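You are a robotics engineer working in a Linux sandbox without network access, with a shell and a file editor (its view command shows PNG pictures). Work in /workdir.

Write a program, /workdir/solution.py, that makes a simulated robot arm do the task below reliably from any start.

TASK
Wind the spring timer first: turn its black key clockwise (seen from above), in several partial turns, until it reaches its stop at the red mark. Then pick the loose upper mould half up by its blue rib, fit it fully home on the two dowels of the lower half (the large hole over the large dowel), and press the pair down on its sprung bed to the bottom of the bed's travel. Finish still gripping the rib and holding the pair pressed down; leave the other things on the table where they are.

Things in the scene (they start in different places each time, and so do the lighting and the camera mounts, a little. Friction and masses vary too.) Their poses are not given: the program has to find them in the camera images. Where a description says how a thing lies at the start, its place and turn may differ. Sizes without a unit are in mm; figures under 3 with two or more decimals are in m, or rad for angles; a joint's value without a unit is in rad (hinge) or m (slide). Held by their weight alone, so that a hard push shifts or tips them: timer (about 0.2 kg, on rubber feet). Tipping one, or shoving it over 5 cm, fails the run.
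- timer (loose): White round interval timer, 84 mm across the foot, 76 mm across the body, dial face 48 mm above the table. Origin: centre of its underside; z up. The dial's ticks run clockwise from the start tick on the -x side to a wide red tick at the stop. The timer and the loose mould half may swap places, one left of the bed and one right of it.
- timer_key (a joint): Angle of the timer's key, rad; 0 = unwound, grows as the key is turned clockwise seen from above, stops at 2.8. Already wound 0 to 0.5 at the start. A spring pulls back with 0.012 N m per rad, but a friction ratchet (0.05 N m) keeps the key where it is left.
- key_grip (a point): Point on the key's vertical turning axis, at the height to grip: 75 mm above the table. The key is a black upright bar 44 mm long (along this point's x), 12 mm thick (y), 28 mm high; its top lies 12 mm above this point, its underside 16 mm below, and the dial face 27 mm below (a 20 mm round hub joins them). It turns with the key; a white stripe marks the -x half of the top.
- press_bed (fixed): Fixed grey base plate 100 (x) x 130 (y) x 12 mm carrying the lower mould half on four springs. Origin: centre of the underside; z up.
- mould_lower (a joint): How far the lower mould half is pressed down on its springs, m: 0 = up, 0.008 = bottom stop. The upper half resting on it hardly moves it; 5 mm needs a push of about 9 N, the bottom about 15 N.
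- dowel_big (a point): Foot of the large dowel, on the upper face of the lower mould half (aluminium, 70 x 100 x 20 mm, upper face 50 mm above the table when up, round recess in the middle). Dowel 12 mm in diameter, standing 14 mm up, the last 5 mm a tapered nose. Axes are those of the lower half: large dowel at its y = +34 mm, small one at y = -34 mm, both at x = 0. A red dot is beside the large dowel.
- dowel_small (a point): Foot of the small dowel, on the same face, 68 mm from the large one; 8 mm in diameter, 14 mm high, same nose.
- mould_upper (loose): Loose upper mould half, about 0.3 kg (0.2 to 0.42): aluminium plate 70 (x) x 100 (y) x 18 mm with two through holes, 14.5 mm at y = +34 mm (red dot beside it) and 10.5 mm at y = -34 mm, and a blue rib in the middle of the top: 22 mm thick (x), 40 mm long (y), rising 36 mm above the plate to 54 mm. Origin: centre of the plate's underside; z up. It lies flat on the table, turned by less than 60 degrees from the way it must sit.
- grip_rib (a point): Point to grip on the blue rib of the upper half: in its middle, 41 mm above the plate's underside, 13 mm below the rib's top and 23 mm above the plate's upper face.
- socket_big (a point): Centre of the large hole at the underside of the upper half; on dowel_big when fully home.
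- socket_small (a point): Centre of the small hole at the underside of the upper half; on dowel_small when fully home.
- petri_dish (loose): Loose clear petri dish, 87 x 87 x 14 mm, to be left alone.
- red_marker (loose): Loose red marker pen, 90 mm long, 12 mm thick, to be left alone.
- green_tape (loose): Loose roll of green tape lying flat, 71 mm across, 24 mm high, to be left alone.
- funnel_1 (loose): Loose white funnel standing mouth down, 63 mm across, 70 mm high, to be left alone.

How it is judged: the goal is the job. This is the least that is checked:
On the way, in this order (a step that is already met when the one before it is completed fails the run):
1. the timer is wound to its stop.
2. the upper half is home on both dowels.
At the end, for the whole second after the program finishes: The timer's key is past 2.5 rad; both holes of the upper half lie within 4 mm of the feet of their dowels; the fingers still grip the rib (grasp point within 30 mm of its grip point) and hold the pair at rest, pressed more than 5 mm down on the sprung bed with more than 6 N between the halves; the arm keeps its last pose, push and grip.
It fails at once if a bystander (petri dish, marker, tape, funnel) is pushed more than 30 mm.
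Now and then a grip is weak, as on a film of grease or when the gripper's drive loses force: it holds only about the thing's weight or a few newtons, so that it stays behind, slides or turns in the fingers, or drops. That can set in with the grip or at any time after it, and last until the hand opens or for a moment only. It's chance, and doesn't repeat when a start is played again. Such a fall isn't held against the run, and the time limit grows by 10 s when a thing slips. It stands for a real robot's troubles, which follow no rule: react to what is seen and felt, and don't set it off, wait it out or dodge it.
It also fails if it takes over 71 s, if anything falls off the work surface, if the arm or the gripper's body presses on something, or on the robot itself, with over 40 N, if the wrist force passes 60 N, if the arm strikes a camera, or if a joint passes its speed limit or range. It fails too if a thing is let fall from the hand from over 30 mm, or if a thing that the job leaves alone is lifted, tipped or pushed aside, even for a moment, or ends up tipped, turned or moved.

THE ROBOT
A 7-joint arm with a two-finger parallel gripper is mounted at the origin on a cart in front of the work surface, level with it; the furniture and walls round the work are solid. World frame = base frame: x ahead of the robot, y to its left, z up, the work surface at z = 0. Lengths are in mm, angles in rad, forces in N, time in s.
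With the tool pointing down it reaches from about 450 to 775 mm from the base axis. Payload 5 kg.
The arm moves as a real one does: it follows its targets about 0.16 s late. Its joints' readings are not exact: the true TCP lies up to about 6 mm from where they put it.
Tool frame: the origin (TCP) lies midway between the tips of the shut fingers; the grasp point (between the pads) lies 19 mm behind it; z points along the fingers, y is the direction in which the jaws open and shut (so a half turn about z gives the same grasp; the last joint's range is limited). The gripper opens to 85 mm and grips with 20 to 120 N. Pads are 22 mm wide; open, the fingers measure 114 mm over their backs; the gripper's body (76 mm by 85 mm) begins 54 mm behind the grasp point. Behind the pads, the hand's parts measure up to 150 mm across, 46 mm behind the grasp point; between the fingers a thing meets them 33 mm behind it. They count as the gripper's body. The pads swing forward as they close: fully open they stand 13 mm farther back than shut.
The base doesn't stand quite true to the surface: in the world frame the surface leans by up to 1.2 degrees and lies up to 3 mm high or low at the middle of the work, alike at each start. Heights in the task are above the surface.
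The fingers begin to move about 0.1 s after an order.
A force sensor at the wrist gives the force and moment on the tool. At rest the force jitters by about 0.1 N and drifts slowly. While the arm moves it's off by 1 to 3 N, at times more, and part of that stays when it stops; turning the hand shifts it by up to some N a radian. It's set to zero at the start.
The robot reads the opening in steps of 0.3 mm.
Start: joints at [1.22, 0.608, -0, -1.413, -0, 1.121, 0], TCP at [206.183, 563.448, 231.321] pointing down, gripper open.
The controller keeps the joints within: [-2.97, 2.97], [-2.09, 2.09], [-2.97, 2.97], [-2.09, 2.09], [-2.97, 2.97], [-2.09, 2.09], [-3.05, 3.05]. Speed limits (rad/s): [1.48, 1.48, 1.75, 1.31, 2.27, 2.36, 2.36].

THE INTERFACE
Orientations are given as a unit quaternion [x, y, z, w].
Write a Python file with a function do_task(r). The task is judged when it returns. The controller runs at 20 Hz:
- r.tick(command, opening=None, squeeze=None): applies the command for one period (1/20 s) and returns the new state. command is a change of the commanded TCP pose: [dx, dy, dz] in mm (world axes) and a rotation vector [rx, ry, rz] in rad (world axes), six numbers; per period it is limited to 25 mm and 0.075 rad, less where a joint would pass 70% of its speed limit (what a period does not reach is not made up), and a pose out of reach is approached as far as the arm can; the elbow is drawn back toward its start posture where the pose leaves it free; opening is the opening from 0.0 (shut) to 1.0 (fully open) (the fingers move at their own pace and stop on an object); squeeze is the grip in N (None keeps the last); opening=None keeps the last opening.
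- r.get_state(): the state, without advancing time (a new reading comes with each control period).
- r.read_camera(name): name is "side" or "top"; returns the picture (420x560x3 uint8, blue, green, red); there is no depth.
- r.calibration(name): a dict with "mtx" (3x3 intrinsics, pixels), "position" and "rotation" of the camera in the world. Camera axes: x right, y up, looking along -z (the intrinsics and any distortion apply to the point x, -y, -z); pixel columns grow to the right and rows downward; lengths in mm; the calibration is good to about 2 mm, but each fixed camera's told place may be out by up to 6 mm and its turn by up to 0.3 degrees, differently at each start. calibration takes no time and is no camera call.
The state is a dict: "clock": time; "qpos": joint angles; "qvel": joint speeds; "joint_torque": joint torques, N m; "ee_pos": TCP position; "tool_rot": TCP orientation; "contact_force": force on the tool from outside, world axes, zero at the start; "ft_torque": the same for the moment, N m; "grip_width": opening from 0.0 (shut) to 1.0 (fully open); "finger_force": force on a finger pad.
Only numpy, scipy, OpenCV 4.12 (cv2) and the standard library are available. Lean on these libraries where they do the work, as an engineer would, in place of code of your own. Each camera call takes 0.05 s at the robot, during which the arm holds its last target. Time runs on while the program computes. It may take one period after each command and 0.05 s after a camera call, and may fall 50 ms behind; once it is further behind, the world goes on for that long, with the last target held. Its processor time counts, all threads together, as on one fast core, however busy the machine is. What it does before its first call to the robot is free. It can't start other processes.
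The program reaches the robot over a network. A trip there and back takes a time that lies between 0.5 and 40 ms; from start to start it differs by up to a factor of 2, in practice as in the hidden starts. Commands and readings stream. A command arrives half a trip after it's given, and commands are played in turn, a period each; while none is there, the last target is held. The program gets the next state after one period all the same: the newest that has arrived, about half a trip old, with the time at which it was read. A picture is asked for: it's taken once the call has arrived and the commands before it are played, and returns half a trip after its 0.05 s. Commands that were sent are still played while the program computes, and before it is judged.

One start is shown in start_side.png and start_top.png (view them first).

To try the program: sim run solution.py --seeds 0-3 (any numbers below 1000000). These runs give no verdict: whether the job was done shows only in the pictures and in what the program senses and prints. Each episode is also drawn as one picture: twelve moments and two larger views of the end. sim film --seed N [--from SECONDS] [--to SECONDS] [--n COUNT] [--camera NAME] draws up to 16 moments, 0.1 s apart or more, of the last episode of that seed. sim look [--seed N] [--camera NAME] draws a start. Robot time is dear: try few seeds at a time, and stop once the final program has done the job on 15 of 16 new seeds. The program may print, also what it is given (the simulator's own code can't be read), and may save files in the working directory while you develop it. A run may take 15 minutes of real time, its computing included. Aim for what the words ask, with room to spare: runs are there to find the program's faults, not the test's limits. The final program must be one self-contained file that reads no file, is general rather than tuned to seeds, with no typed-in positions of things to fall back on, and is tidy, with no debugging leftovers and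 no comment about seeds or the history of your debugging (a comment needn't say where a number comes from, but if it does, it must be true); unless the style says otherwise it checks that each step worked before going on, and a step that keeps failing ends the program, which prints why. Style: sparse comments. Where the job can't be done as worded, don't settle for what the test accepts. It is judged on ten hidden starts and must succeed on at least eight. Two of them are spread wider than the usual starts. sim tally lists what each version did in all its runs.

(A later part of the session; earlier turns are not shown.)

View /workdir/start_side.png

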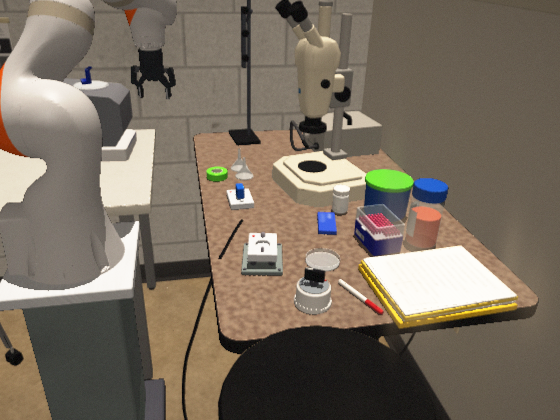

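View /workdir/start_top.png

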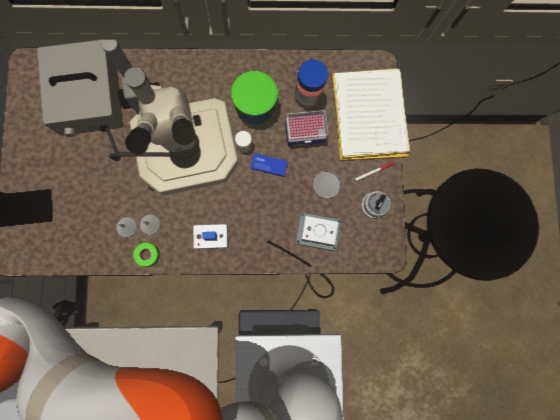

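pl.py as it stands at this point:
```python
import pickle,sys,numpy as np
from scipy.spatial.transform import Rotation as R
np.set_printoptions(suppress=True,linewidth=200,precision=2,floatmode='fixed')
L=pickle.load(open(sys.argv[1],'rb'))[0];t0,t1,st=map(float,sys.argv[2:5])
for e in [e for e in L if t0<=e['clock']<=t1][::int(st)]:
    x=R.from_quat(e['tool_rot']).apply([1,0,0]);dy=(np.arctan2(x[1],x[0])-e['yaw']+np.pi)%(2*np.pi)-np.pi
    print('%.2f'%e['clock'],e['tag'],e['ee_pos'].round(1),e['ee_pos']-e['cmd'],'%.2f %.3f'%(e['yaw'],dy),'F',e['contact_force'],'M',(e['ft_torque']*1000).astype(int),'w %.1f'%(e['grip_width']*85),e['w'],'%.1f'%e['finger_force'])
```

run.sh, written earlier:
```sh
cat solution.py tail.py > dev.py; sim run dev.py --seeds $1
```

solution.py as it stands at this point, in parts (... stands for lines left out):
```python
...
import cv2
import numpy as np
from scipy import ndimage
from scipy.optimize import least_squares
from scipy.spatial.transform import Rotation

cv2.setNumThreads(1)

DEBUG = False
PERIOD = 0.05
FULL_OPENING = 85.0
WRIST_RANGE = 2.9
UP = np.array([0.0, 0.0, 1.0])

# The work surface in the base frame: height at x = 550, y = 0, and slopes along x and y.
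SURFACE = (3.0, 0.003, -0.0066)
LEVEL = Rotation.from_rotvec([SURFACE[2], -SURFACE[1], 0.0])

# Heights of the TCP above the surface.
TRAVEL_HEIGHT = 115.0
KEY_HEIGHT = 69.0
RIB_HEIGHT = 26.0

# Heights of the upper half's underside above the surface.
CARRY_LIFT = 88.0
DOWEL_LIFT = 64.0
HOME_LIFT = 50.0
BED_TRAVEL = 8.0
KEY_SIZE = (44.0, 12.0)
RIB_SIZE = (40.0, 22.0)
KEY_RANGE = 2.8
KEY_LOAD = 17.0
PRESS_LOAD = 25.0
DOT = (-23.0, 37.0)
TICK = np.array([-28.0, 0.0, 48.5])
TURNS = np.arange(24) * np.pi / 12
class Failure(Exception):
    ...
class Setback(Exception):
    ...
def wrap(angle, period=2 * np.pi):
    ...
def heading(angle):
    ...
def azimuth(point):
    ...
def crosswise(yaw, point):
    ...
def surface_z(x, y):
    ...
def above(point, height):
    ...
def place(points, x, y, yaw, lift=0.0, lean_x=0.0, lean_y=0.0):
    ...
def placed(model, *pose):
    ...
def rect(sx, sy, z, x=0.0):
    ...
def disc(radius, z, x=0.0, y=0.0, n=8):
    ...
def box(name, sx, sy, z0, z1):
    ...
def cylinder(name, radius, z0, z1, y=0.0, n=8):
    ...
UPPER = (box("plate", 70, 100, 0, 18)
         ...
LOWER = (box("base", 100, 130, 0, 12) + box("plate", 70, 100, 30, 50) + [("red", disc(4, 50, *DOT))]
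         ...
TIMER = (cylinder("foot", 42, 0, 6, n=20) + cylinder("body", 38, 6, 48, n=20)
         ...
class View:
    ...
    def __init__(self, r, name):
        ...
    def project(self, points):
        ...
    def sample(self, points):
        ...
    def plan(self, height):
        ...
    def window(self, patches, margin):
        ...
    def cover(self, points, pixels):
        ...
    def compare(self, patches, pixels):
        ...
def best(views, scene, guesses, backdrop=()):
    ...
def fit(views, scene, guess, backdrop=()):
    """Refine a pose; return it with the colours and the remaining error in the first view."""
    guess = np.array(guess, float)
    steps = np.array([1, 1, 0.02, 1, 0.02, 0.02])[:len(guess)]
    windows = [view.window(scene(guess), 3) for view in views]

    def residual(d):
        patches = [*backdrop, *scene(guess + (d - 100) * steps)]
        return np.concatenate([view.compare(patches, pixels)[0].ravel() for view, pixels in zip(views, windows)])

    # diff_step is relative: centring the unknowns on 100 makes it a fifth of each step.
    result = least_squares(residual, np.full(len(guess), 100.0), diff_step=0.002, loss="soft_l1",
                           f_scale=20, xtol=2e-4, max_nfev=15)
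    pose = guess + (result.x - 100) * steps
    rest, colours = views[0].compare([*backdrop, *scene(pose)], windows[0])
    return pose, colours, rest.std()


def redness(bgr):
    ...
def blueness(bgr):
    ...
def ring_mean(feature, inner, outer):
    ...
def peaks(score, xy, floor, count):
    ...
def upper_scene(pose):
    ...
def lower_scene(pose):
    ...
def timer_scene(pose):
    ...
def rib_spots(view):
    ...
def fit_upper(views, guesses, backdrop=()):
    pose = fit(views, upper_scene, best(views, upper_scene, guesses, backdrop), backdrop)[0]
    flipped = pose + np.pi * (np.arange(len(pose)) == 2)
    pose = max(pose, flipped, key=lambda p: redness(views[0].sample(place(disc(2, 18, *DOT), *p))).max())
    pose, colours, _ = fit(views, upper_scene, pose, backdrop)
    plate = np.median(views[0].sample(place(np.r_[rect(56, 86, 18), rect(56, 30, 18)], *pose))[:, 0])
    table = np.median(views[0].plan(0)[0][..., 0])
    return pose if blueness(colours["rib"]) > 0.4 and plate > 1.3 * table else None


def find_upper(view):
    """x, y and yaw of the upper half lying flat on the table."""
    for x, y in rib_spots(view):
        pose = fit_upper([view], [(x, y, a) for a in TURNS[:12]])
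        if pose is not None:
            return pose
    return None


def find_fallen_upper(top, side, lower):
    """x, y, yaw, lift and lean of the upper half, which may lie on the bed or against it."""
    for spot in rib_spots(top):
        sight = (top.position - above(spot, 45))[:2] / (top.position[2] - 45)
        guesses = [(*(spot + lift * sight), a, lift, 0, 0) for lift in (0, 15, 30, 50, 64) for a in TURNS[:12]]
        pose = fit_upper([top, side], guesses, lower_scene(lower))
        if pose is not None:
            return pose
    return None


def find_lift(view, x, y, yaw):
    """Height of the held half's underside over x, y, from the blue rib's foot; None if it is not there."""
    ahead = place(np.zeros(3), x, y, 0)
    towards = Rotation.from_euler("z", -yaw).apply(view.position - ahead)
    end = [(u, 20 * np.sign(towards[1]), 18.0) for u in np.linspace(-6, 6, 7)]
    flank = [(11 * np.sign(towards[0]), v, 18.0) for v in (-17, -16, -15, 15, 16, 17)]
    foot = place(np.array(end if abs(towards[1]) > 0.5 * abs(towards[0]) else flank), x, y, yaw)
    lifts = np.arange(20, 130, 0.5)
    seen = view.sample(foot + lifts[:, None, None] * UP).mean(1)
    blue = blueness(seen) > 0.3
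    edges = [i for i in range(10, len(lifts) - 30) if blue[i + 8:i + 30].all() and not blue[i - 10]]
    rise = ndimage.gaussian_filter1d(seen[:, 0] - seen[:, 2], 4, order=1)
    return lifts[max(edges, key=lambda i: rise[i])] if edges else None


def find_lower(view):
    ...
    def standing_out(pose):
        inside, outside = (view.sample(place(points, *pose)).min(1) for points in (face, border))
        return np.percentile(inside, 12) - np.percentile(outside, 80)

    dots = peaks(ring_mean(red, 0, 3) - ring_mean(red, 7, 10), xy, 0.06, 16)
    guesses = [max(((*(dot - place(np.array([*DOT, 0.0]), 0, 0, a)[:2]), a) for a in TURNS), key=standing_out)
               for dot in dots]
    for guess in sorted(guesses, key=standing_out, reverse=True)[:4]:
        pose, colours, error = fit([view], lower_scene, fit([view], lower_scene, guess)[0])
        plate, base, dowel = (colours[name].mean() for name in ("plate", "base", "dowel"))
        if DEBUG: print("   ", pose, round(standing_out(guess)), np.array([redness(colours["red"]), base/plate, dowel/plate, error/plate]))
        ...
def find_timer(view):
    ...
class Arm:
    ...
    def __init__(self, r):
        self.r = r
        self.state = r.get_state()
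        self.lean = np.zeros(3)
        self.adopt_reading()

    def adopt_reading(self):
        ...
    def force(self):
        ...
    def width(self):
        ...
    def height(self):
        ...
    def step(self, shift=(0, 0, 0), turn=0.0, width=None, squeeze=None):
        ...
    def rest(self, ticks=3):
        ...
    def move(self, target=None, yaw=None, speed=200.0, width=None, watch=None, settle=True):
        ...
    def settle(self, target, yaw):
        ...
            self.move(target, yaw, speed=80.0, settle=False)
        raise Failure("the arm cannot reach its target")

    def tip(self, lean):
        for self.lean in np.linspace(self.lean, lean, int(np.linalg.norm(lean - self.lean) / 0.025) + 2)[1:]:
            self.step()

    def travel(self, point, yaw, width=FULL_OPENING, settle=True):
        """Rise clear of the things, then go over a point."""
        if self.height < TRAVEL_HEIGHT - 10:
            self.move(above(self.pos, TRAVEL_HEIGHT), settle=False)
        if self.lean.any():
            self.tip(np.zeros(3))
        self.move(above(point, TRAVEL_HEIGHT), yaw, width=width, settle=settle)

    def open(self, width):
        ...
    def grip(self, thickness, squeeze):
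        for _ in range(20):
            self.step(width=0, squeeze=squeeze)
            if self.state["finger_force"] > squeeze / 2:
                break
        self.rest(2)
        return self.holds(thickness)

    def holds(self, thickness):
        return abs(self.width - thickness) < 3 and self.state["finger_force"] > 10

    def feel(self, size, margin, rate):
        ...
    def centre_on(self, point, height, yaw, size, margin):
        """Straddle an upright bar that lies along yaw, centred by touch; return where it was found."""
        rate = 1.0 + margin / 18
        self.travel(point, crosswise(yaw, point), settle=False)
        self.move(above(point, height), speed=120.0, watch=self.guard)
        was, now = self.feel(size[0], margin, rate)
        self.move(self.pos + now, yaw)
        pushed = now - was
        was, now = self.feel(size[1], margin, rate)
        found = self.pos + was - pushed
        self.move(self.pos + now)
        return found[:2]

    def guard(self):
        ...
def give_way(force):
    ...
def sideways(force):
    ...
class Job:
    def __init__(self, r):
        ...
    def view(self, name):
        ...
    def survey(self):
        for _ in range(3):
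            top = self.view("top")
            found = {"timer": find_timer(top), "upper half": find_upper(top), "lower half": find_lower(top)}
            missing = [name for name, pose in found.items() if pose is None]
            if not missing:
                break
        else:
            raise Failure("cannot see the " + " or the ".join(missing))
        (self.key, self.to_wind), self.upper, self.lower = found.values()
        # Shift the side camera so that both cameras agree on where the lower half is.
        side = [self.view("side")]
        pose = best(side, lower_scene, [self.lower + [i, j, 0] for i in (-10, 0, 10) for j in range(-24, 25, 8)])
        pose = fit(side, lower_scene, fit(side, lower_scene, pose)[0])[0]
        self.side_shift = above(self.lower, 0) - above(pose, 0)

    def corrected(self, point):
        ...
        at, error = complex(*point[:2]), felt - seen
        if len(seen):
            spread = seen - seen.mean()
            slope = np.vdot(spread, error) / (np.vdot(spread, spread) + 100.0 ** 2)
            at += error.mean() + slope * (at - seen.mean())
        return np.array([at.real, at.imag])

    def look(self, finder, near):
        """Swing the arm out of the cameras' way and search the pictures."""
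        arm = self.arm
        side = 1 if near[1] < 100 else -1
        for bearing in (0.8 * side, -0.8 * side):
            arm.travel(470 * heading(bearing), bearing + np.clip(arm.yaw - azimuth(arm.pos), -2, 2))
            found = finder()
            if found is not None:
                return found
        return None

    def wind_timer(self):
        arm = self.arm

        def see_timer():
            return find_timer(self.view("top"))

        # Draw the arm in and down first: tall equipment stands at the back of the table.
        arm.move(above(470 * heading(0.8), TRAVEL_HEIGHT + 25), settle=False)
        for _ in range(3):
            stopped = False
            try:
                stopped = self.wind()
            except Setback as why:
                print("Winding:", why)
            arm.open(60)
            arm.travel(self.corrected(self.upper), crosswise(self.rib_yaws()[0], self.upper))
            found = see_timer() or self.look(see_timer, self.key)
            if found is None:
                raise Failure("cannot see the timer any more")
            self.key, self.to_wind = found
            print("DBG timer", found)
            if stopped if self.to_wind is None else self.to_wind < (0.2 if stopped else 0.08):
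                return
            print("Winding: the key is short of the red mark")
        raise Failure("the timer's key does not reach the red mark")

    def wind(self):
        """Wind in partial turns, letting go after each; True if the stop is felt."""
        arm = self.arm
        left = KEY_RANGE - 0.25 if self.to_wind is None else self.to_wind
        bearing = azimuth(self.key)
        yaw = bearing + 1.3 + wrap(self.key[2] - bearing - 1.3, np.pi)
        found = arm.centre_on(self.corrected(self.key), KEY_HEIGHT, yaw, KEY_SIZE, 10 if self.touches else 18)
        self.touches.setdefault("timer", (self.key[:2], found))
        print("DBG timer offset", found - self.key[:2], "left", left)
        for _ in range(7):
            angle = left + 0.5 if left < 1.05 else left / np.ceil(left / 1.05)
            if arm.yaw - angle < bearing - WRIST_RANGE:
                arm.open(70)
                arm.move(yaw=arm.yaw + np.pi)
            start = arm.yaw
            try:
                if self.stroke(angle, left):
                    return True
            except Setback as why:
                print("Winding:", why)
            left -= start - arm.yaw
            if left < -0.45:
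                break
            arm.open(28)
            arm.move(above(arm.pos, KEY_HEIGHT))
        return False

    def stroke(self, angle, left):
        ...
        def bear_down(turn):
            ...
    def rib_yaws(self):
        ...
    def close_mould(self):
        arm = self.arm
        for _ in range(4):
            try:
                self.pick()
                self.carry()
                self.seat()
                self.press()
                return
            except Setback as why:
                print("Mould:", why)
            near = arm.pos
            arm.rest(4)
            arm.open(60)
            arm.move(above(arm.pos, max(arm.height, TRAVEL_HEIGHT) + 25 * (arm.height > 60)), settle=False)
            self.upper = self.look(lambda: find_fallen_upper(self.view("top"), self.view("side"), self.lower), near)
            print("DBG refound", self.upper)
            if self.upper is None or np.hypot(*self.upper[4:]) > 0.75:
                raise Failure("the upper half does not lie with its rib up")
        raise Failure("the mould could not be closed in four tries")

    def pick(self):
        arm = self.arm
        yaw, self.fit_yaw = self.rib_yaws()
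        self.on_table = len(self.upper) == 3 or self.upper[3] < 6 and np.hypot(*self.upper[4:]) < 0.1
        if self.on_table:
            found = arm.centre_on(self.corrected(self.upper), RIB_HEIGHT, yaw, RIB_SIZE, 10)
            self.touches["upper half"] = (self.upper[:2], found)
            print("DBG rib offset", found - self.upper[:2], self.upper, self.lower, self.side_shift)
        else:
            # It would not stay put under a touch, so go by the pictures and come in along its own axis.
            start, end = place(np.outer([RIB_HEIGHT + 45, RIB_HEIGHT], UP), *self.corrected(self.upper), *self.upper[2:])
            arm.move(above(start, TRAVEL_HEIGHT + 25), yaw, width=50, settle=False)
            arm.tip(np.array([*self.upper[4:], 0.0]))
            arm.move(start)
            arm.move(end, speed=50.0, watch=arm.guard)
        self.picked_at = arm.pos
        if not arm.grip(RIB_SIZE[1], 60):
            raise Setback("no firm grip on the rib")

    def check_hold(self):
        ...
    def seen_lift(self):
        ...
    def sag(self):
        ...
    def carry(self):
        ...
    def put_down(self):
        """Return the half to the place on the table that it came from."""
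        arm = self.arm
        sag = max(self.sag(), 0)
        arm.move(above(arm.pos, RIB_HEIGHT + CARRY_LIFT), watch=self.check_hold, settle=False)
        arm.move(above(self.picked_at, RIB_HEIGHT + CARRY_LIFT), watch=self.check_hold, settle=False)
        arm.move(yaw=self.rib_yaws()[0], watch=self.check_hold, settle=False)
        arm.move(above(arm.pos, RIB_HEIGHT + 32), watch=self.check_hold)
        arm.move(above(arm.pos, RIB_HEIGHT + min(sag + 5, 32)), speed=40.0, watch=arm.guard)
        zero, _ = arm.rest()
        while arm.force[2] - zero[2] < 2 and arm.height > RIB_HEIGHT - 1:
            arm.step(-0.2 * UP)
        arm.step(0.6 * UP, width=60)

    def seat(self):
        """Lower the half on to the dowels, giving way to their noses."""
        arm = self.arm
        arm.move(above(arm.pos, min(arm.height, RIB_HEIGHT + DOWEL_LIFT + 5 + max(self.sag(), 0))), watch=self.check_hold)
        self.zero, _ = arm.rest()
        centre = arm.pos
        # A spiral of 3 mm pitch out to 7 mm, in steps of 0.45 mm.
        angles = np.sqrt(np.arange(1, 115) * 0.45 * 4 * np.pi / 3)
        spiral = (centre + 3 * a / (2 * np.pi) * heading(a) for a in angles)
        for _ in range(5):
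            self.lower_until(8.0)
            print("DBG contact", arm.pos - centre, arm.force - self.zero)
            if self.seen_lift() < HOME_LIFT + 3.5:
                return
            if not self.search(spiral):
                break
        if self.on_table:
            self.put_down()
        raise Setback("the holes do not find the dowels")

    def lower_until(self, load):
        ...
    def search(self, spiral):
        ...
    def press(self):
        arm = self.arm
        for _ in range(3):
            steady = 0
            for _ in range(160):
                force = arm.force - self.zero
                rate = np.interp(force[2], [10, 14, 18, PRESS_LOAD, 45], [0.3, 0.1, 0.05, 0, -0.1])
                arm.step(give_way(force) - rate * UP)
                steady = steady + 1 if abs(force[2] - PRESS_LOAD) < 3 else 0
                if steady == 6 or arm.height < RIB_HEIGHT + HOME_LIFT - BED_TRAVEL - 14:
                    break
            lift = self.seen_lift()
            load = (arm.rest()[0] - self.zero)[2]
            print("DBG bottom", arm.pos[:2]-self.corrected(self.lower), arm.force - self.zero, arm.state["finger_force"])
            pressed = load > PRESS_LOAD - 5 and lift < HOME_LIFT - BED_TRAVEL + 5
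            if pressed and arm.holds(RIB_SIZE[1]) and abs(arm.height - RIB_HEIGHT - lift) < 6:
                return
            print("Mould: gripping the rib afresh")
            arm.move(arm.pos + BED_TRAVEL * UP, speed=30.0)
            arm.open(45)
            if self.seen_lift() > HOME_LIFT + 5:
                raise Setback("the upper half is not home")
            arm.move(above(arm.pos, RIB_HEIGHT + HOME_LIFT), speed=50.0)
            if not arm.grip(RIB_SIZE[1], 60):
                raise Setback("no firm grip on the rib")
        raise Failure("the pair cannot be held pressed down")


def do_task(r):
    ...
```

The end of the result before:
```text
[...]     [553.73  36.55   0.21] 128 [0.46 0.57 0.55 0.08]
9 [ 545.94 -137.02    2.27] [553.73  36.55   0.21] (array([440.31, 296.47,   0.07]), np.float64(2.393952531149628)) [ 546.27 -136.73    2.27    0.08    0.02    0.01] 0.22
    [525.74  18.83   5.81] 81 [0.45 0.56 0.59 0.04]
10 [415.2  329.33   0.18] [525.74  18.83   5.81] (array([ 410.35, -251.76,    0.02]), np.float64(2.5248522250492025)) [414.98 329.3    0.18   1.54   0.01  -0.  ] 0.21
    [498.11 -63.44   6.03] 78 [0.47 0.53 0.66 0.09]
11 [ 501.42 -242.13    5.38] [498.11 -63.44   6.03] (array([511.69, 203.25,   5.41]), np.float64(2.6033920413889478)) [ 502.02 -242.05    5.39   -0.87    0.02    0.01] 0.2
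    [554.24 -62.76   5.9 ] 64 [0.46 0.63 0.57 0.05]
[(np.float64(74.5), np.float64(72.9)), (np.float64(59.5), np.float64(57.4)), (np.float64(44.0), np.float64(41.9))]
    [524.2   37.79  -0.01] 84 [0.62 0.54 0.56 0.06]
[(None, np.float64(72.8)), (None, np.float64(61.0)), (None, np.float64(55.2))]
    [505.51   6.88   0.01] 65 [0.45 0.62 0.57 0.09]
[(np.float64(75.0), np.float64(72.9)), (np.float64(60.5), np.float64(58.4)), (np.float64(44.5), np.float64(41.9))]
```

```bash
cd /workdir; python3 - <<'E'
s=open('solution.py').read()
i=s.index("        if DEBUG: print");j=s.index("            return pose",i)
s=s[:i]+'''        ribbed = blueness(view.sample(place(disc(8, 50), *pose))).mean() > 0.25
        if redness(colours["red"]) > 0.2 and max(base, dowel) < 0.92 * plate and error < 0.15 * plate and not ribbed:
'''+s[j:]
s=s.replace("DEBUG = False\n","")
open('solution.py','w').write(s)
E
sh run.sh 1,3,4,5,6,9 2>&1 || sh run.sh 3-6
```

```text
seed 1: ran (40.9 s, 0.38 s of it while the program computed)
  peaks (forces smoothed over 0.04 s; joint_speed as a share of its limit): {'wrist_N': 24.03, 'joint_speed': 0.47}
  printed:
    log 5824
    9.9 DBG timer offset [ 6.71 -8.3 ] left 2.393952531149628
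    18.0 DBG stop [-0.11  0.09  0.1   0.09  0.22  0.22]
    23.0 DBG timer (array([ 491.07, -200.14,    3.46]), np.float64(0.011578102177364324))
    29.6 DBG rib offset [ 4.64 -4.25] [494.95 259.32   4.89] [524.2   37.79  -0.01] [-6.55 15.23 -0.12]
    32.5 DBG lift 89.0 arm 87.9
    33.9 DBG lift 89.0 arm 87.9
    36.9 DBG peak side 3.1
    36.9 DBG contact [ -0.24   0.35 -22.64] [-1.33 -0.04  8.17]
    36.9 DBG lift 48.0 arm 47.2
    39.4 DBG lift 43.0 arm 41.7
    39.6 DBG bottom [-0.86  0.31] [-0.37  0.02 24.17] 62.26960301399231
    39.6 Done: the timer is wound and the mould is held pressed down.
seed 3: ran (66.93 s, 0.92 s of it while the program computed)
  peaks (forces smoothed over 0.04 s; joint_speed as a share of its limit): {'wrist_N': 23.2, 'joint_speed': 0.5}
  printed:
    log 3510
    9.7 DBG timer offset [1.42 6.01] left 2.5248522250492025
    17.7 DBG stop [-0.1   0.08  0.08  0.1   0.26  0.26]
    20.9 DBG timer (array([ 408.78, -265.38,    2.76]), np.float64(0.011578102177364324))
    27.6 DBG rib offset [0.71 7.22] [447.95 231.78   1.71] [537.06  25.12  -0.05] [-0.93  6.12 -0.04]
    28.6 Mould: the rib has slipped out of the fingers
    32.4 DBG refound [449.16 231.35   1.7   -1.22   0.04  -0.  ]
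    41.5 DBG rib offset [0.28 6.62] [449.16 231.35   1.7   -1.22   0.04  -0.  ] [537.06  25.12  -0.05] [-0.93  6.12 -0.04]
    42.5 Mould: the rib has slipped out of the fingers
    46.3 DBG refound [449.5  231.95   1.69  -1.47   0.04  -0.01]
    55.4 DBG rib offset [0.79 7.15] [449.5  231.95   1.69  -1.47   0.04  -0.01] [537.06  25.12  -0.05] [-0.93  6.12 -0.04]
    58.6 DBG lift 88.0 arm 87.9
    60.0 DBG lift 89.5 arm 87.9
    62.8 DBG peak side 1.0
    62.8 DBG contact [  0.     0.   -22.29] [-0.97  0.32  7.69]
    62.8 DBG lift 49.5 arm 47.7
    65.4 DBG lift 44.0 arm 41.8
    65.6 DBG bottom [-0.51 -0.09] [-0.84 -0.14 24.9 ] 62.01448202133179
    65.6 Done: the timer is wound and the mould is held pressed down.
seed 4: ran (36.79 s, 0.47 s of it while the program computed)
  peaks (forces smoothed over 0.04 s; joint_speed as a share of its limit): {'wrist_N': 23.81, 'joint_speed': 0.47}
  printed:
    log 2784
    9.1 DBG timer offset [ 9.1  -1.35] left 2.446312408709457
    17.1 DBG stop [-0.07  0.08  0.09  0.08  0.2   0.21]
    19.9 DBG timer (array([ 478.87, -132.13,    3.09]), np.float64(0.037758040957279304))
    26.5 DBG rib offset [4.71 0.68] [376.28 239.13   0.02] [491.76   8.31   6.07] [-3.49  6.01 -0.05]
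    28.5 DBG lift 90.5 arm 87.9
    30.0 DBG lift 89.5 arm 87.9
    32.9 DBG peak side 1.8
    32.9 DBG contact [ -0.01  -0.   -22.23] [-1.75 -0.1   7.55]
    32.9 DBG lift 49.0 arm 47.6
    35.2 DBG lift 43.5 arm 41.9
    35.5 DBG bottom [-0.62 -0.04] [-0.61 -0.12 24.61] 62.13637948036194
    35.5 Done: the timer is wound and the mould is held pressed down.
seed 5: ran (36.94 s, 0.35 s of it while the program computed)
  peaks (forces smoothed over 0.04 s; joint_speed as a share of its limit): {'wrist_N': 23.64, 'joint_speed': 0.47}
  printed:
    log 7847
    8.6 DBG timer offset [1.31 4.03] left 2.2892327760299676
    16.6 DBG stop [-0.12  0.08  0.08  0.08  0.25  0.25]
    19.5 DBG timer (array([526.59, 203.15,   2.45]), np.float64(0.011578102177364324))
    26.1 DBG rib offset [ 3.96 -0.02] [ 422.72 -187.41    5.75] [529.75  51.95   0.26] [ 1.07 -5.38  0.04]
    28.5 DBG lift 89.5 arm 87.9
    30.0 DBG lift 91.5 arm 87.9
    32.9 DBG peak side 1.2
    32.9 DBG contact [ -0.    -0.   -22.91] [-0.87 -0.86  7.51]
    32.9 DBG lift 50.5 arm 47.1
    35.4 DBG lift 45.0 arm 41.4
    35.6 DBG bottom [-0.6  -0.18] [-0.32 -0.41 24.01] 61.95915699005127
    35.6 Done: the timer is wound and the mould is held pressed down.
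seed 6: ran (38.67 s, 0.41 s of it while the program computed)
  peaks (forces smoothed over 0.04 s; joint_speed as a share of its limit): {'wrist_N': 26.41, 'joint_speed': 0.5}
  printed:
    log 7921
    8.3 DBG timer offset [0.22 4.77] left 2.2630528372500525
    16.5 DBG stop [-0.15  0.09  0.1   0.1   0.19  0.28]
    19.6 DBG timer (array([505.61, 224.04,   2.94]), np.float64(-0.040781775382465635))
    26.3 DBG rib offset [0.76 4.63] [ 536.88 -276.14    2.39] [ 449.97 -130.77    6.04] [-3.17 -8.23  0.04]
    30.2 DBG lift 89.0 arm 87.9
    31.6 DBG lift 91.0 arm 87.9
    34.4 DBG peak side 1.4
    34.4 DBG contact [  0.     0.01 -22.36] [0.11 1.37 7.58]
    34.4 DBG lift 50.5 arm 47.7
    37.1 DBG lift 45.0 arm 41.8
    37.3 DBG bottom [-0.45  0.2 ] [-0.02 -0.56 23.78] 62.27838635444641
    37.3 Done: the timer is wound and the mould is held pressed down.
seed 9: ran (37.46 s, 0.56 s of it while the program computed)
  peaks (forces smoothed over 0.04 s; joint_speed as a share of its limit): {'wrist_N': 23.01, 'joint_speed': 0.49}
  printed:
    log 7919
    8.2 DBG timer offset [-7.87  0.31] left 2.393952531149628
    16.3 DBG stop [-0.09  0.08  0.09  0.09  0.24  0.22]
    19.2 DBG timer (array([441.62, 295.7 ,   3.85]), None)
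    25.8 DBG rib offset [-4.39 -0.54] [ 545.94 -137.02    2.27] [553.73  36.55   0.21] [13.78  1.11  0.03]
    29.2 DBG lift 88.5 arm 87.9
    30.5 DBG lift 89.5 arm 87.9
    33.3 DBG peak side 0.9
    33.3 DBG contact [  0.     0.   -22.11] [-0.77  0.39  7.32]
    33.3 DBG lift 50.5 arm 48.0
    35.9 DBG lift 44.5 arm 41.9
    36.1 DBG bottom [-0.55 -0.05] [-0.52 -0.12 24.36] 62.28622555732727
    36.1 Done: the timer is wound and the mould is held pressed down.
seed 1 drawn, picture: /workdir/pics/film_22_1.png
seed 3 drawn, picture: /workdir/pics/film_22_3.png
seed 4 drawn, picture: /workdir/pics/film_22_4.png
seed 5 drawn, picture: /workdir/pics/film_22_5.png
seed 6 drawn, picture: /workdir/pics/film_22_6.png
seed 9 drawn, picture: /workdir/pics/film_22_9.png
6 run
```

```bash
cd /workdir; python3 pl.py logs/3510.pkl 27.5 29 1 | cut -c1-150; echo; python3 pl.py logs/3510.pkl 41.6 42.7 1 | cut -c1-150; echo;python3 pl.py logs/3510.pkl 55.6 57 1 | cut -c1-150
```

View /workdir/pics/film_22_3.png

```text
27.54 move [449.40 237.80  27.10] [-0.00 -0.01 -0.00] 0.14 0.000 F [-0.00 -0.10 -0.33] M [12  9  0] w 50.0 None 0.0
27.59 settle [449.40 237.80  27.10] [-0.00 -0.00 -0.00] 0.14 0.000 F [ 0.17 -0.20 -0.28] M [ 8 11 -4] w 50.0 None 0.0
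27.64 grip [449.40 237.80  27.10] [-0.00 -0.00 -0.00] 0.14 0.000 F [-0.03 -0.07 -0.10] M [15 -8  2] w 50.0 0.0 0.0
27.69 grip [449.40 237.80  27.10] [-0.01 -0.00 -0.01] 0.14 0.000 F [ 0.08 -0.08 -0.15] M [ 18  12 -10] w 50.0 0.0 0.0
27.74 grip [449.40 237.80  27.10] [-0.00 -0.00 -0.00] 0.14 0.000 F [ 0.16 -0.11 -0.32] M [8 5 0] w 47.6 0.0 0.0
27.79 grip [449.40 237.80  27.10] [-0.00 -0.00 -0.00] 0.14 0.000 F [ 0.07 -0.14 -0.14] M [  6 -11   4] w 40.4 0.0 0.0
27.84 grip [449.40 237.80  27.10] [-0.00 -0.01 -0.00] 0.14 -0.000 F [ 0.08 -0.05 -0.28] M [ 0 -1 -1] w 33.0 0.0 0.0
27.89 grip [449.40 237.80  27.10] [-0.01 -0.01 -0.01] 0.14 0.000 F [ 0.06 -0.11 -0.22] M [ 9 -3  4] w 25.5 0.0 0.0
27.94 grip [449.50 237.80  27.30] [0.10 0.03 0.14] 0.14 0.000 F [ 1.51  0.30 11.59] M [ 24 -12  -9] w 21.0 0.0 60.5
27.99 rest [449.50 237.80  27.30] [0.13 0.04 0.13] 0.14 -0.000 F [-0.27 -0.75  5.88] M [-77  87 -17] w 21.0 None 59.6
28.04 rest [449.50 237.80  27.30] [0.13 0.04 0.14] 0.14 -0.000 F [-0.26 -0.61  5.92] M [-74  73  -7] w 21.0 None 59.6
28.09 move [449.50 237.80  27.30] [ 0.13  0.03 -1.22] 0.14 -0.000 F [-0.17 -0.73  5.90] M [-76  74  10] w 21.0 None 59.6
28.14 move [449.50 237.80  27.30] [ 0.10  0.03 -3.89] 0.14 -0.000 F [ 0.97  0.07 -2.98] M [ 80 -64 -11] w 21.0 None 58.5
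28.19 move [449.30 237.80  27.70] [-0.08 -0.04 -7.58] 0.14 -0.000 F [ 0.23 -0.43 -3.39] M [28 28 -5] w 21.5 None 25.5
28.24 move [449.20 237.70  28.90] [ -0.12  -0.05 -11.72] 0.14 0.000 F [ 0.10 -0.68 -2.73] M [54  4 -2] w 21.8 None 9.7
28.29 move [449.20 237.70  31.30] [ -0.12  -0.05 -16.17] 0.14 -0.000 F [-0.47 -0.08 -1.83] M [97 22  8] w 21.8 None 8.3
28.34 move [449.20 237.80  34.80] [ -0.12  -0.02 -19.43] 0.14 0.000 F [-0.66  0.84 -0.79] M [135  23   7] w 21.8 None 7.3
28.39 move [449.30 237.80  39.50] [ -0.08  -0.03 -21.52] 0.14 -0.000 F [ 0.08 -0.38 -0.81] M [ 74  12 -14] w 21.8 None 6.3
28.44 move [449.30 237.80  45.00] [ -0.04  -0.02 -22.73] 0.14 -0.000 F [ 0.95 -0.25 -1.02] M [-43  -3  -1] w 21.8 None 5.2
28.49 move [449.40 237.80  51.10] [ -0.01   0.04 -23.40] 0.14 0.000 F [ 0.42  0.85 -1.11] M [ 3 -4  6] w 21.8 None 4.9
28.54 move [449.40 237.90  57.50] [  0.01   0.12 -23.76] 0.14 0.000 F [ 0.51  0.68 -1.65] M [129  17   1] w 21.3 None 7.2
28.59 move [449.40 237.90  64.10] [  0.06   0.11 -23.95] 0.14 0.000 F [ 0.48  0.07 -1.43] M [ 2 11  0] w 13.8 None 0.0
28.64 rest [449.50 237.90  70.80] [  0.09   0.11 -17.29] 0.14 0.000 F [ 0.29  0.31 -1.04] M [-4 -5  7] w 5.8 None 0.0
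28.69 rest [449.50 237.90  77.10] [  0.17   0.10 -10.94] 0.14 -0.000 F [-0.36  0.42  1.19] M [ 3 -3  4] w 0.3 None 0.0
28.74 rest [449.60 238.00  81.70] [ 0.22  0.19 -6.31] 0.14 0.000 F [0.16 0.01 1.30] M [ 5 -7 -8] w 0.0 None 0.0
28.79 rest [449.60 237.90  84.60] [ 0.21  0.15 -3.50] 0.14 0.000 F [ 0.38 -0.08  1.60] M [ 2  1 -6] w 0.0 None 0.0
28.84 open [449.50 237.90  86.10] [ 0.16  0.10 -1.92] 0.14 0.000 F [-0.25 -0.21 -0.04] M [16  3  0] w 0.0 60.0 0.0
28.89 open [449.50 237.90  87.00] [ 0.10  0.07 -1.04] 0.14 0.000 F [ 0.05  0.22 -0.12] M [4 5 7] w 0.0 60.0 0.0
28.94 open [449.40 237.80  87.50] [ 0.06  0.04 -0.57] 0.14 0.000 F [ 0.04 -0.28 -0.42] M [ 9 -6  8] w 2.4 60.0 0.0
28.99 open [449.40 237.80  87.70] [ 0.03  0.02 -0.31] 0.14 0.000 F [ 0.17 -0.14 -0.21] M [14 15  3] w 9.6 60.0 0.0

41.62 grip [449.90 238.50  27.10] [-0.00 -0.01 -0.01] 0.13 0.000 F [ 0.07 -0.19  0.12] M [ 0 -9 -4] w 50.0 0.0 0.0
41.67 grip [449.90 238.50  27.10] [-0.00 -0.01 -0.00] 0.13 0.000 F [ 0.10 -0.07 -0.05] M [10  3 -4] w 47.6 0.0 0.0
41.73 grip [449.90 238.50  27.10] [-0.00 -0.00 -0.00] 0.13 0.000 F [-0.01 -0.23 -0.05] M [-2  7  5] w 40.4 0.0 0.0
41.77 grip [449.90 238.50  27.10] [-0.01 -0.00 -0.00] 0.13 0.000 F [-0.02 -0.17 -0.03] M [  1   0 -16] w 33.0 0.0 0.0
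41.83 grip [449.90 238.50  27.10] [-0.00 -0.00 -0.00] 0.13 0.000 F [ 0.02 -0.11 -0.01] M [ 3 -2 11] w 25.5 0.0 0.0
41.88 grip [450.00 238.60  27.30] [0.09 0.03 0.14] 0.13 0.000 F [ 1.21  0.22 11.95] M [21  1 -6] w 21.0 0.0 60.5
41.92 rest [450.00 238.60  27.30] [0.12 0.05 0.13] 0.13 0.000 F [-0.38 -0.56  6.18] M [-96 102  -6] w 21.0 None 59.6
41.98 rest [450.00 238.60  27.30] [0.11 0.05 0.13] 0.13 -0.000 F [-0.38 -0.58  6.36] M [-90 104  -4] w 21.0 None 59.6
42.02 move [450.00 238.60  27.30] [ 0.12  0.04 -1.22] 0.13 -0.000 F [-0.32 -0.66  6.30] M [-90  75 -13] w 21.0 None 59.6
42.08 move [450.00 238.60  27.30] [ 0.08  0.03 -3.90] 0.13 -0.000 F [ 0.44  0.08 -2.43] M [ 72 -60 -11] w 21.0 None 58.4
42.12 move [449.80 238.50  27.70] [-0.08 -0.05 -7.59] 0.13 -0.000 F [-0.03  0.36 -4.05] M [ 2  7 -7] w 21.0 None 58.2
42.17 move [449.70 238.40  28.90] [ -0.17  -0.08 -11.77] 0.13 0.000 F [ 0.30 -0.22 -5.07] M [ 4 16  2] w 21.0 None 58.2
42.23 move [449.70 238.40  31.20] [ -0.20  -0.09 -16.23] 0.13 0.000 F [ 0.04 -0.41 -5.36] M [ 6 24 13] w 21.3 None 42.1
42.27 move [449.70 238.40  34.70] [ -0.21  -0.08 -19.51] 0.13 0.000 F [-1.07 -0.05 -4.70] M [12 28  4] w 21.3 None 39.8
42.33 move [449.70 238.40  39.40] [ -0.16  -0.10 -21.59] 0.13 -0.000 F [ 0.18  0.73 -4.02] M [  4 -10  -2] w 21.3 None 37.8
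42.38 move [449.80 238.50  44.90] [ -0.11  -0.05 -22.79] 0.13 0.000 F [-1.47  0.34 -2.69] M [4 6 0] w 21.3 None 32.8
42.42 move [449.80 238.50  51.10] [ -0.06   0.02 -23.45] 0.13 0.000 F [ 0.59  0.71 -2.52] M [ 4  7 -2] w 21.3 None 24.1
42.48 move [449.90 238.60  57.50] [ -0.02   0.06 -23.80] 0.13 0.000 F [-0.51 -1.11 -1.78] M [ 21  19 -13] w 20.7 None 17.3
42.52 move [449.90 238.60  64.10] [  0.05   0.10 -23.97] 0.13 0.000 F [-0.52 -1.55  0.22] M [ 7 -8  0] w 13.0 None 0.0
42.58 rest [450.00 238.60  70.80] [  0.08   0.10 -17.30] 0.13 0.000 F [-0.69  0.11  0.26] M [15 11 -5] w 5.0 None 0.0
42.62 rest [450.10 238.60  77.10] [  0.16   0.10 -10.95] 0.13 0.000 F [-1.54  0.37  1.81] M [-4 -3 -4] w 0.3 None 0.0
42.67 rest [450.10 238.70  81.70] [ 0.21  0.18 -6.31] 0.13 0.000 F [-0.44 -0.32  2.31] M [29 -5  4] w 0.0 None 0.0

55.63 grip [449.80 238.50  27.10] [-0.00 -0.00 -0.00] 0.12 0.000 F [ 0.04 -0.12 -0.06] M [  0 -12   1] w 40.4 0.0 0.0
55.68 grip [449.80 238.50  27.10] [-0.01 -0.00 -0.00] 0.12 0.000 F [ 0.04 -0.11  0.01] M [ -1  -1 -12] w 33.0 0.0 0.0
55.73 grip [449.80 238.50  27.10] [-0.01 -0.00 -0.01] 0.12 0.000 F [ 0.09 -0.17 -0.05] M [2 6 7] w 25.5 0.0 0.0
55.78 grip [449.90 238.60  27.30] [0.09 0.04 0.13] 0.12 0.000 F [ 1.21  0.62 12.14] M [46  0  0] w 21.0 0.0 60.5
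55.83 rest [449.90 238.60  27.30] [0.12 0.05 0.14] 0.12 0.000 F [-0.32 -0.39  6.27] M [-55  97   4] w 21.0 None 59.6
55.88 rest [449.90 238.60  27.30] [0.12 0.05 0.13] 0.12 -0.000 F [-0.29 -0.40  6.33] M [-55  69  -9] w 21.0 None 59.6
55.93 move [449.90 238.60  27.30] [ 0.12  0.05 -1.22] 0.12 0.000 F [-0.25 -0.56  6.50] M [-77  63  -4] w 21.0 None 59.6
55.98 move [449.90 238.60  27.30] [ 0.09  0.03 -3.88] 0.12 -0.000 F [ 0.77  0.16 -2.59] M [ 48 -51  11] w 21.0 None 58.6
56.03 move [449.70 238.50  27.70] [-0.09 -0.04 -7.58] 0.12 0.000 F [ 0.06 -0.32 -3.96] M [ 4 21 -9] w 21.0 None 58.7
56.08 move [449.60 238.50  28.90] [ -0.17  -0.08 -11.77] 0.12 0.000 F [ 0.20 -0.16 -4.64] M [15  1 -2] w 21.0 None 58.7
56.13 move [449.60 238.50  31.20] [ -0.20  -0.09 -16.24] 0.12 0.000 F [-0.28 -0.31 -5.51] M [12  7  9] w 21.0 None 58.7
56.18 move [449.60 238.50  34.70] [ -0.21  -0.09 -19.51] 0.12 0.000 F [-0.19  0.24 -4.44] M [10 12  0] w 21.0 None 58.7
56.23 move [449.70 238.40  39.40] [ -0.16  -0.11 -21.60] 0.12 -0.000 F [ 0.99 -0.07 -4.47] M [  5  13 -17] w 21.0 None 58.7
56.28 move [449.70 238.50  44.90] [ -0.13  -0.06 -22.80] 0.12 0.000 F [ 0.21  0.85 -3.82] M [21 18 10] w 21.0 None 58.7
56.33 move [449.70 238.60  51.00] [ -0.09   0.01 -23.48] 0.12 0.000 F [-1.00 -0.13 -2.92] M [ 1 12  0] w 21.0 None 58.7
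56.38 move [449.70 238.60  57.40] [ -0.07   0.05 -23.85] 0.12 0.000 F [-0.61 -0.52 -2.59] M [26  3 -7] w 21.0 None 58.7
56.43 move [449.80 238.60  64.00] [ -0.03   0.05 -24.05] 0.12 0.000 F [-0.09 -0.58 -3.92] M [ 1 12 -7] w 21.0 None 58.7
56.48 move [449.80 238.60  70.70] [ -0.01   0.05 -24.15] 0.12 0.000 F [ 0.42 -0.51 -3.79] M [ 3 -5 -6] w 21.0 None 58.7
56.53 move [449.80 238.60  77.40] [  0.01   0.06 -24.21] 0.12 0.000 F [-0.42  0.82 -3.62] M [13  7 -1] w 21.0 None 58.7
56.58 move [449.80 238.60  84.10] [  0.01   0.07 -22.90] 0.12 0.000 F [-0.64  0.92 -3.57] M [ 4 -3  3] w 21.0 None 58.7
56.63 move [449.90 238.60  90.80] [  0.04   0.05 -20.28] 0.12 0.000 F [-1.43  0.58 -3.07] M [ 3  4 -7] w 21.0 None 58.7
56.68 move [449.90 238.60  97.10] [  0.07   0.06 -16.72] 0.12 0.000 F [-0.77 -0.32 -2.77] M [11  2  1] w 21.0 None 58.7
56.73 move [449.90 238.70 102.50] [  0.05   0.13 -12.59] 0.12 0.000 F [ 0.36 -0.47 -2.62] M [ 2 -1 -3] w 21.0 None 58.7
56.78 tip [449.90 238.60 107.00] [ 0.07  0.09 -8.14] 0.12 0.000 F [ 0.68 -1.13 -2.55] M [  8 -18  -6] w 21.0 None 58.7
56.83 move [449.90 238.60 110.30] [ 0.07  0.07 -4.87] 0.11 0.013 F [ 0.58 -0.30 -2.78] M [  8  10 -18] w 21.0 None 58.7
56.88 move [449.90 238.60 112.30] [ 0.05  0.05 -2.78] 0.08 0.038 F [-0.13 -0.43 -2.52] M [ 0 -1  0] w 21.0 None 58.7
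56.93 move [449.80 238.60 113.60] [ 0.03  0.01 -1.57] 0.04 0.072 F [-0.07 -0.03 -3.20] M [-11  -7  -6] w 21.0 None 58.7
56.98 move [449.80 238.60 114.20] [-0.03  0.00 -0.91] -0.01 0.111 F [ 0.06 -0.10 -3.21] M [11 -7 13] w 21.0 None 58.7
```

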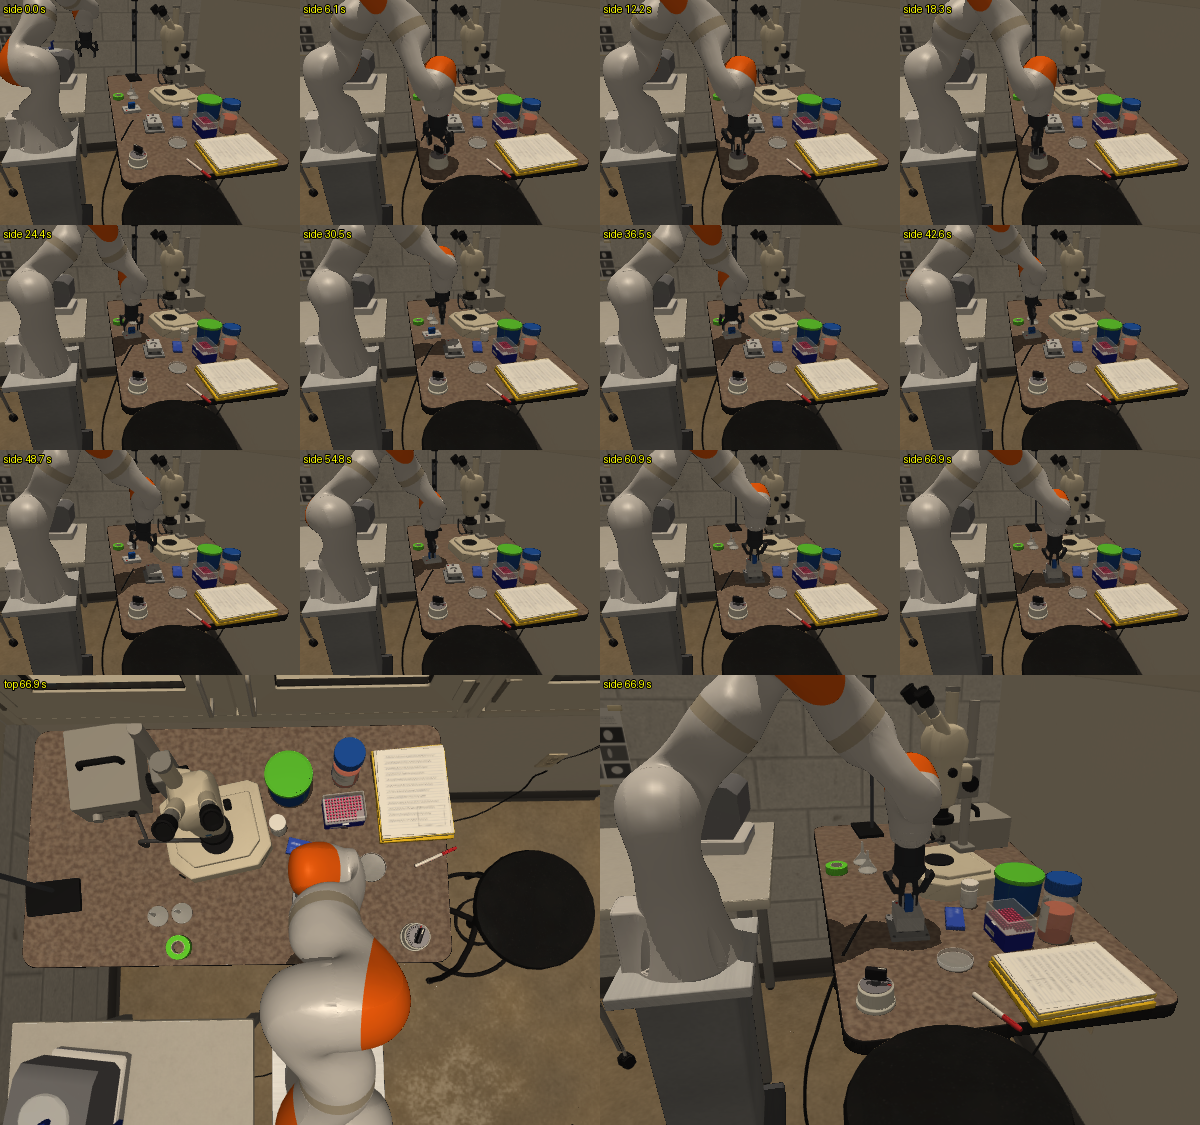

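```bash
cd /workdir; python3 - <<'E'
s=open('solution.py').read()
def rep(a,b):
    global s
    assert a in s,a
    s=s.replace(a,b)
def cut(a,b,new):
    global s
    i=s.index(a);j=s.index(b,i) if b else len(s)
    s=s[:i]+new+s[j:]
rep('''        if pose is not None:
            return pose
    return None


def find_lift''','''        if pose is not None:
            flat = pose[3] < 7 and np.hypot(*pose[4:]) < 0.1
            return fit([top], upper_scene, pose[:3])[0] if flat else pose
    return None


def find_lift''')
rep('"""x, y, yaw, lift and lean of the upper half, which may lie on the bed or against it."""','"""x, y and yaw of the upper half, with its lift and lean too if it is not flat on the table."""')
rep("18.0) for u in","RIB_FOOT) for u in");rep("v, 18.0) for v","v, RIB_FOOT) for v")
rep("DOT = (","RIB_FOOT = 20.0  # where the blue ends in the side picture: about 2 mm above the plate\nDOT = (")
rep('''        self.rest(2)
        return self.holds''','''        self.rest(2)
        self.squeeze = squeeze
        return self.holds''')
rep('self.state["finger_force"] > 10','self.state["finger_force"] > 0.75 * self.squeeze')
rep("        self.lean = np.zeros(3)\n","        self.lean = np.zeros(3)\n        self.squeeze = 0.0\n")
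cut("    def look(","    def wind_timer",'''    def look(self, finder, near):
        """Swing the arm to the left of a place, out of both cameras' way, and search the pictures."""
        arm = self.arm
        arm.rise(CLEAR_HEIGHT)
        for bearing in (np.clip(azimuth(near) + 0.75, 0.65, 1.25), 1.25):
            yaw = bearing + np.clip(arm.yaw - azimuth(arm.pos), -2.5, 2.5)
            arm.move(above(470 * heading(bearing), CLEAR_HEIGHT), yaw)
            found = finder()
            if found is not None:
                return found
        return None

''')
cut("    def travel(","    def open(",'''    def rise(self, height):
        if self.pos[2] < above(self.pos, height - 10)[2]:
            self.move(above(self.pos, height), settle=False)
        if self.lean.any():
            self.tip(np.zeros(3))

    def travel(self, point, yaw, height=TRAVEL_HEIGHT, width=FULL_OPENING, settle=False):
        """Rise clear of the things, then go over a point."""
        self.rise(height)
        self.move(above(point, height), yaw, width=width, settle=settle)

''')
rep("self.travel(point, crosswise(yaw, point), settle=False)","self.travel(point, crosswise(yaw, point))")
rep("crosswise(self.rib_yaws()[0], self.upper))","crosswise(self.rib_yaws()[0], self.upper), settle=True)")
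rep("TRAVEL_HEIGHT = 115.0","CLEAR_HEIGHT = 140.0\nTRAVEL_HEIGHT = 115.0")
rep("heading(0.8), TRAVEL_HEIGHT + 25)","heading(0.8), CLEAR_HEIGHT)")
rep('''            arm.move(above(arm.pos, max(arm.height, TRAVEL_HEIGHT) + 25 * (arm.height > 60)), settle=False)
''','')
rep('''        (self.key, self.to_wind), self.upper, self.lower = found.values()
''','''        (self.key, to_wind), self.upper, self.lower = found.values()
        self.to_wind = KEY_RANGE - 0.25 if to_wind is None else to_wind
''')
cut("            self.key, self.to_wind = found",'            print("Winding: the key is short','''            key, to_wind = found
            print("DBG timer", found)
            if to_wind is None:
                # The key hides the tick, so go by how far the key has turned.
                to_wind = wrap(self.to_wind + key[2] - self.key[2] - 1) + 1
                wound = stopped and to_wind < 0.3
            else:
                wound = to_wind < (0.2 if stopped else 0.08)
            if wound:
                return
            self.key, self.to_wind = key, max(to_wind, 0.1)
''')
rep("left = KEY_RANGE - 0.25 if self.to_wind is None else self.to_wind","left = self.to_wind")
cut("        self.on_table = len(","        self.picked_at",'''        self.on_table = len(self.upper) == 3
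        if self.on_table and "upper half" not in self.touches:
            found = arm.centre_on(self.corrected(self.upper), RIB_HEIGHT, yaw, RIB_SIZE, 10)
            self.touches["upper half"] = (self.upper[:2], found)
            print("DBG rib offset", found - self.upper[:2], self.upper, self.lower, self.side_shift)
        else:
            # Go by the pictures, and come in along the half's own axis.
            start, end = place(np.outer([RIB_HEIGHT + 45, RIB_HEIGHT], UP), *self.corrected(self.upper), *self.upper[2:])
            arm.travel(start, yaw, CLEAR_HEIGHT, width=56)
            if not self.on_table:
                arm.tip(np.array([*self.upper[4:], 0.0]))
            arm.move(start, settle=False)
            arm.move(end, speed=70.0, watch=arm.guard)
''')
rep('''        arm.move(above(arm.pos, RIB_HEIGHT + 32), watch=self.check_hold)
''','''        arm.move(above(arm.pos, RIB_HEIGHT + 32), watch=self.check_hold)
        arm.step(width=0, squeeze=22)
''')
rep('''        if self.on_table:
            self.put_down()
        raise Setback("the holes''','''        if self.on_table:
            self.put_down()
            del self.touches["upper half"]
        raise Setback("the holes''')
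rep("HOME_LIFT + 3.5","HOME_LIFT + 3");rep("lift < HOME_LIFT - BED_TRAVEL + 5","lift < HOME_LIFT - BED_TRAVEL + 4.5");rep("RIB_HEIGHT - lift) < 6","RIB_HEIGHT - lift) < 5")
open('solution.py','w').write(s)
E
cat > hack.py <<'E'

# fault injection, development only
import itertools
_carry=Job.carry; _seat=Job.seat; _press=Job.press
def mode(s): return MODES[s.r.name]
def carry(s):
    _carry(s); s.n=getattr(s,'n',0)+1; m=mode(s); a=s.arm
    if s.n>1: return
    if m[0]=='off': a.move(a.pos+[m[1],m[2],0])
    if m[0]=='perch':
        a.move(a.pos+[m[1],m[2],0],a.yaw+m[3]); a.move(above(a.pos,RIB_HEIGHT+m[4]),speed=40.); a.open(85); a.rest(10); raise Setback('injected release')
def press(s):
    m=mode(s); a=s.arm
    if m[0]=='off' and not hasattr(s,'p'):
        s.p=1; a.open(40); a.move(a.pos+[0,0,13]); a.grip(22,60)
    _press(s)
Job.carry=carry; Job.press=press
MODES={'2784':('off',4,-4),'7847':('off',-11,6),'7921':('perch',8,9,.3,66),'7919':('perch',-42,0,.1,66)}
E
sed -i 's/print(.log.,name)/s.name=name; print("log",name)/' tail.py; cat solution.py tail.py hack.py > devh.py; sim run devh.py --seeds 4,5,6,9
```

```text
seed 4: ran (46.87 s, 0.46 s of it while the program computed)
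  peaks (forces smoothed over 0.04 s; joint_speed as a share of its limit): {'wrist_N': 23.75, 'joint_speed': 0.47}
  printed:
    log 2784
    9.1 DBG timer offset [ 9.1  -1.35] left 2.446312408709457
    17.1 DBG stop [-0.07  0.07  0.07  0.08  0.19  0.19]
    19.9 DBG timer (array([ 478.87, -132.13,    3.09]), np.float64(0.037758040957279304))
    26.5 DBG rib offset [4.71 0.68] [376.28 239.13   0.02] [491.76   8.31   6.07] [-3.49  5.99 -0.05]
    28.5 DBG lift 88.0 arm 87.9
    30.5 DBG lift 87.0 arm 87.8
    32.3 DBG peak side 1.3
    32.3 DBG contact [-0.01  0.   -9.39] [-1.31 -0.28  7.47]
    32.3 DBG lift 61.0 arm 61.5
    36.0 DBG peak side 7.2
    36.0 DBG contact [ -3.12   4.56 -23.26] [-1.93 -0.46  7.87]
    36.0 DBG lift 47.0 arm 47.6
    40.1 DBG lift 41.0 arm 52.1
    40.4 DBG bottom [0.23 0.56] [-0.29 -0.22 24.11] 65.9024977684021
    40.4 Mould: gripping the rib afresh
    41.4 DBG lift 49.5 arm 59.7
    45.3 DBG lift 41.5 arm 42.5
    45.5 DBG bottom [-0.29  0.49] [-0.15 -0.06 23.97] 63.61170172691345
    45.5 Done: the timer is wound and the mould is held pressed down.
seed 5: stopped at 47.51 s: the program stopped with an error, or used up its computing time (47.51 s, 0.33 s of it while the program computed)
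  peaks (forces smoothed over 0.04 s; joint_speed as a share of its limit): {'wrist_N': 20.03, 'joint_speed': 0.47}
  printed:
    Traceback (most recent call last):
      File "/workdir/devh.py", line 834, in do_task
        try: _task(s)
             ~~~~~^^^
      File "/workdir/devh.py", line 811, in do_task
        job.close_mould()
        ~~~~~~~~~~~~~~~^^
      File "/workdir/devh.py", line 665, in close_mould
        if self.upper is None or np.hypot(*self.upper[4:]) > 0.75:
                                 ~~~~~~~~^^^^^^^^^^^^^^^^^
    TypeError: hypot() takes from 2 to 3 positional arguments but 0 were given
    log 7847
    8.6 DBG timer offset [1.31 4.03] left 2.2892327760299676
    16.6 DBG stop [-0.12  0.07  0.06  0.07  0.25  0.24]
    19.5 DBG timer (array([526.61, 203.14,   2.45]), np.float64(0.011578102177364324))
    26.0 DBG rib offset [ 3.96 -0.02] [ 422.72 -187.41    5.75] [529.75  51.95   0.26] [ 1.07 -5.4   0.04]
    28.5 DBG lift 87.5 arm 87.9
    30.5 DBG lift 89.5 arm 88.0
    32.2 DBG peak side 1.3
    32.2 DBG contact [-0.01 -0.01 -8.96] [-1.22 -0.42  7.4 ]
    32.2 DBG lift 62.5 arm 61.2
    38.1 DBG lift 64.5 arm 62.4
    44.1 Mould: the holes do not find the dowels
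    47.4 DBG refound [ 422.65 -184.35    5.74]
seed 6: ran (50.67 s, 0.62 s of it while the program computed)
  peaks (forces smoothed over 0.04 s; joint_speed as a share of its limit): {'wrist_N': 25.83, 'joint_speed': 0.5}
  printed:
    log 7921
    8.3 DBG timer offset [0.22 4.77] left 2.2630528372500525
    16.5 DBG stop [-0.15  0.09  0.1   0.08  0.2   0.29]
    19.6 DBG timer (array([505.6 , 224.06,   2.94]), np.float64(-0.040781775382465635))
    26.4 DBG rib offset [0.76 4.63] [ 536.88 -276.14    2.39] [ 449.97 -130.77    6.04] [-3.18 -8.23  0.04]
    30.2 DBG lift 87.0 arm 87.9
    34.5 Mould: injected release
    37.4 DBG refound [ 471.08 -127.45    0.42   50.13    0.01   -0.  ]
    43.5 DBG lift 88.0 arm 87.9
    46.3 DBG peak side 2.2
    46.3 DBG contact [ -0.04  -0.03 -21.71] [-1.98 -1.06  7.48]
    46.3 DBG lift 48.5 arm 48.3
    49.1 DBG lift 42.5 arm 42.2
    49.3 DBG bottom [-0.85 -0.15] [ 0.29 -0.02 23.68] 64.01756644248962
    49.3 Done: the timer is wound and the mould is held pressed down.
seed 9: ran (43.83 s, 1.35 s of it while the program computed)
  peaks (forces smoothed over 0.04 s; joint_speed as a share of its limit): {'wrist_N': 46.25, 'joint_speed': 0.69}
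  printed:
    log 7919
    8.2 DBG timer offset [-7.87  0.31] left 2.393952531149628
    16.3 DBG stop [-0.09  0.08  0.08  0.08  0.23  0.21]
    19.2 DBG timer (array([441.62, 295.68,   3.85]), None)
    25.8 DBG rib offset [-4.39 -0.54] [ 545.94 -137.02    2.27] [553.73  36.55   0.21] [13.79  1.09  0.03]
    29.2 DBG lift 86.5 arm 87.9
    33.4 Mould: injected release
    36.2 DBG refound [674.27  59.14  -0.15 -16.64   0.15   0.37]
    42.5 Stopped: the arm is blocked
seed 4 drawn, picture: /workdir/pics/film_26_4.png
seed 5 drawn, picture: /workdir/pics/film_26_5.png
seed 6 drawn, picture: /workdir/pics/film_26_6.png
seed 9 drawn, picture: /workdir/pics/film_26_9.png
4 run
```

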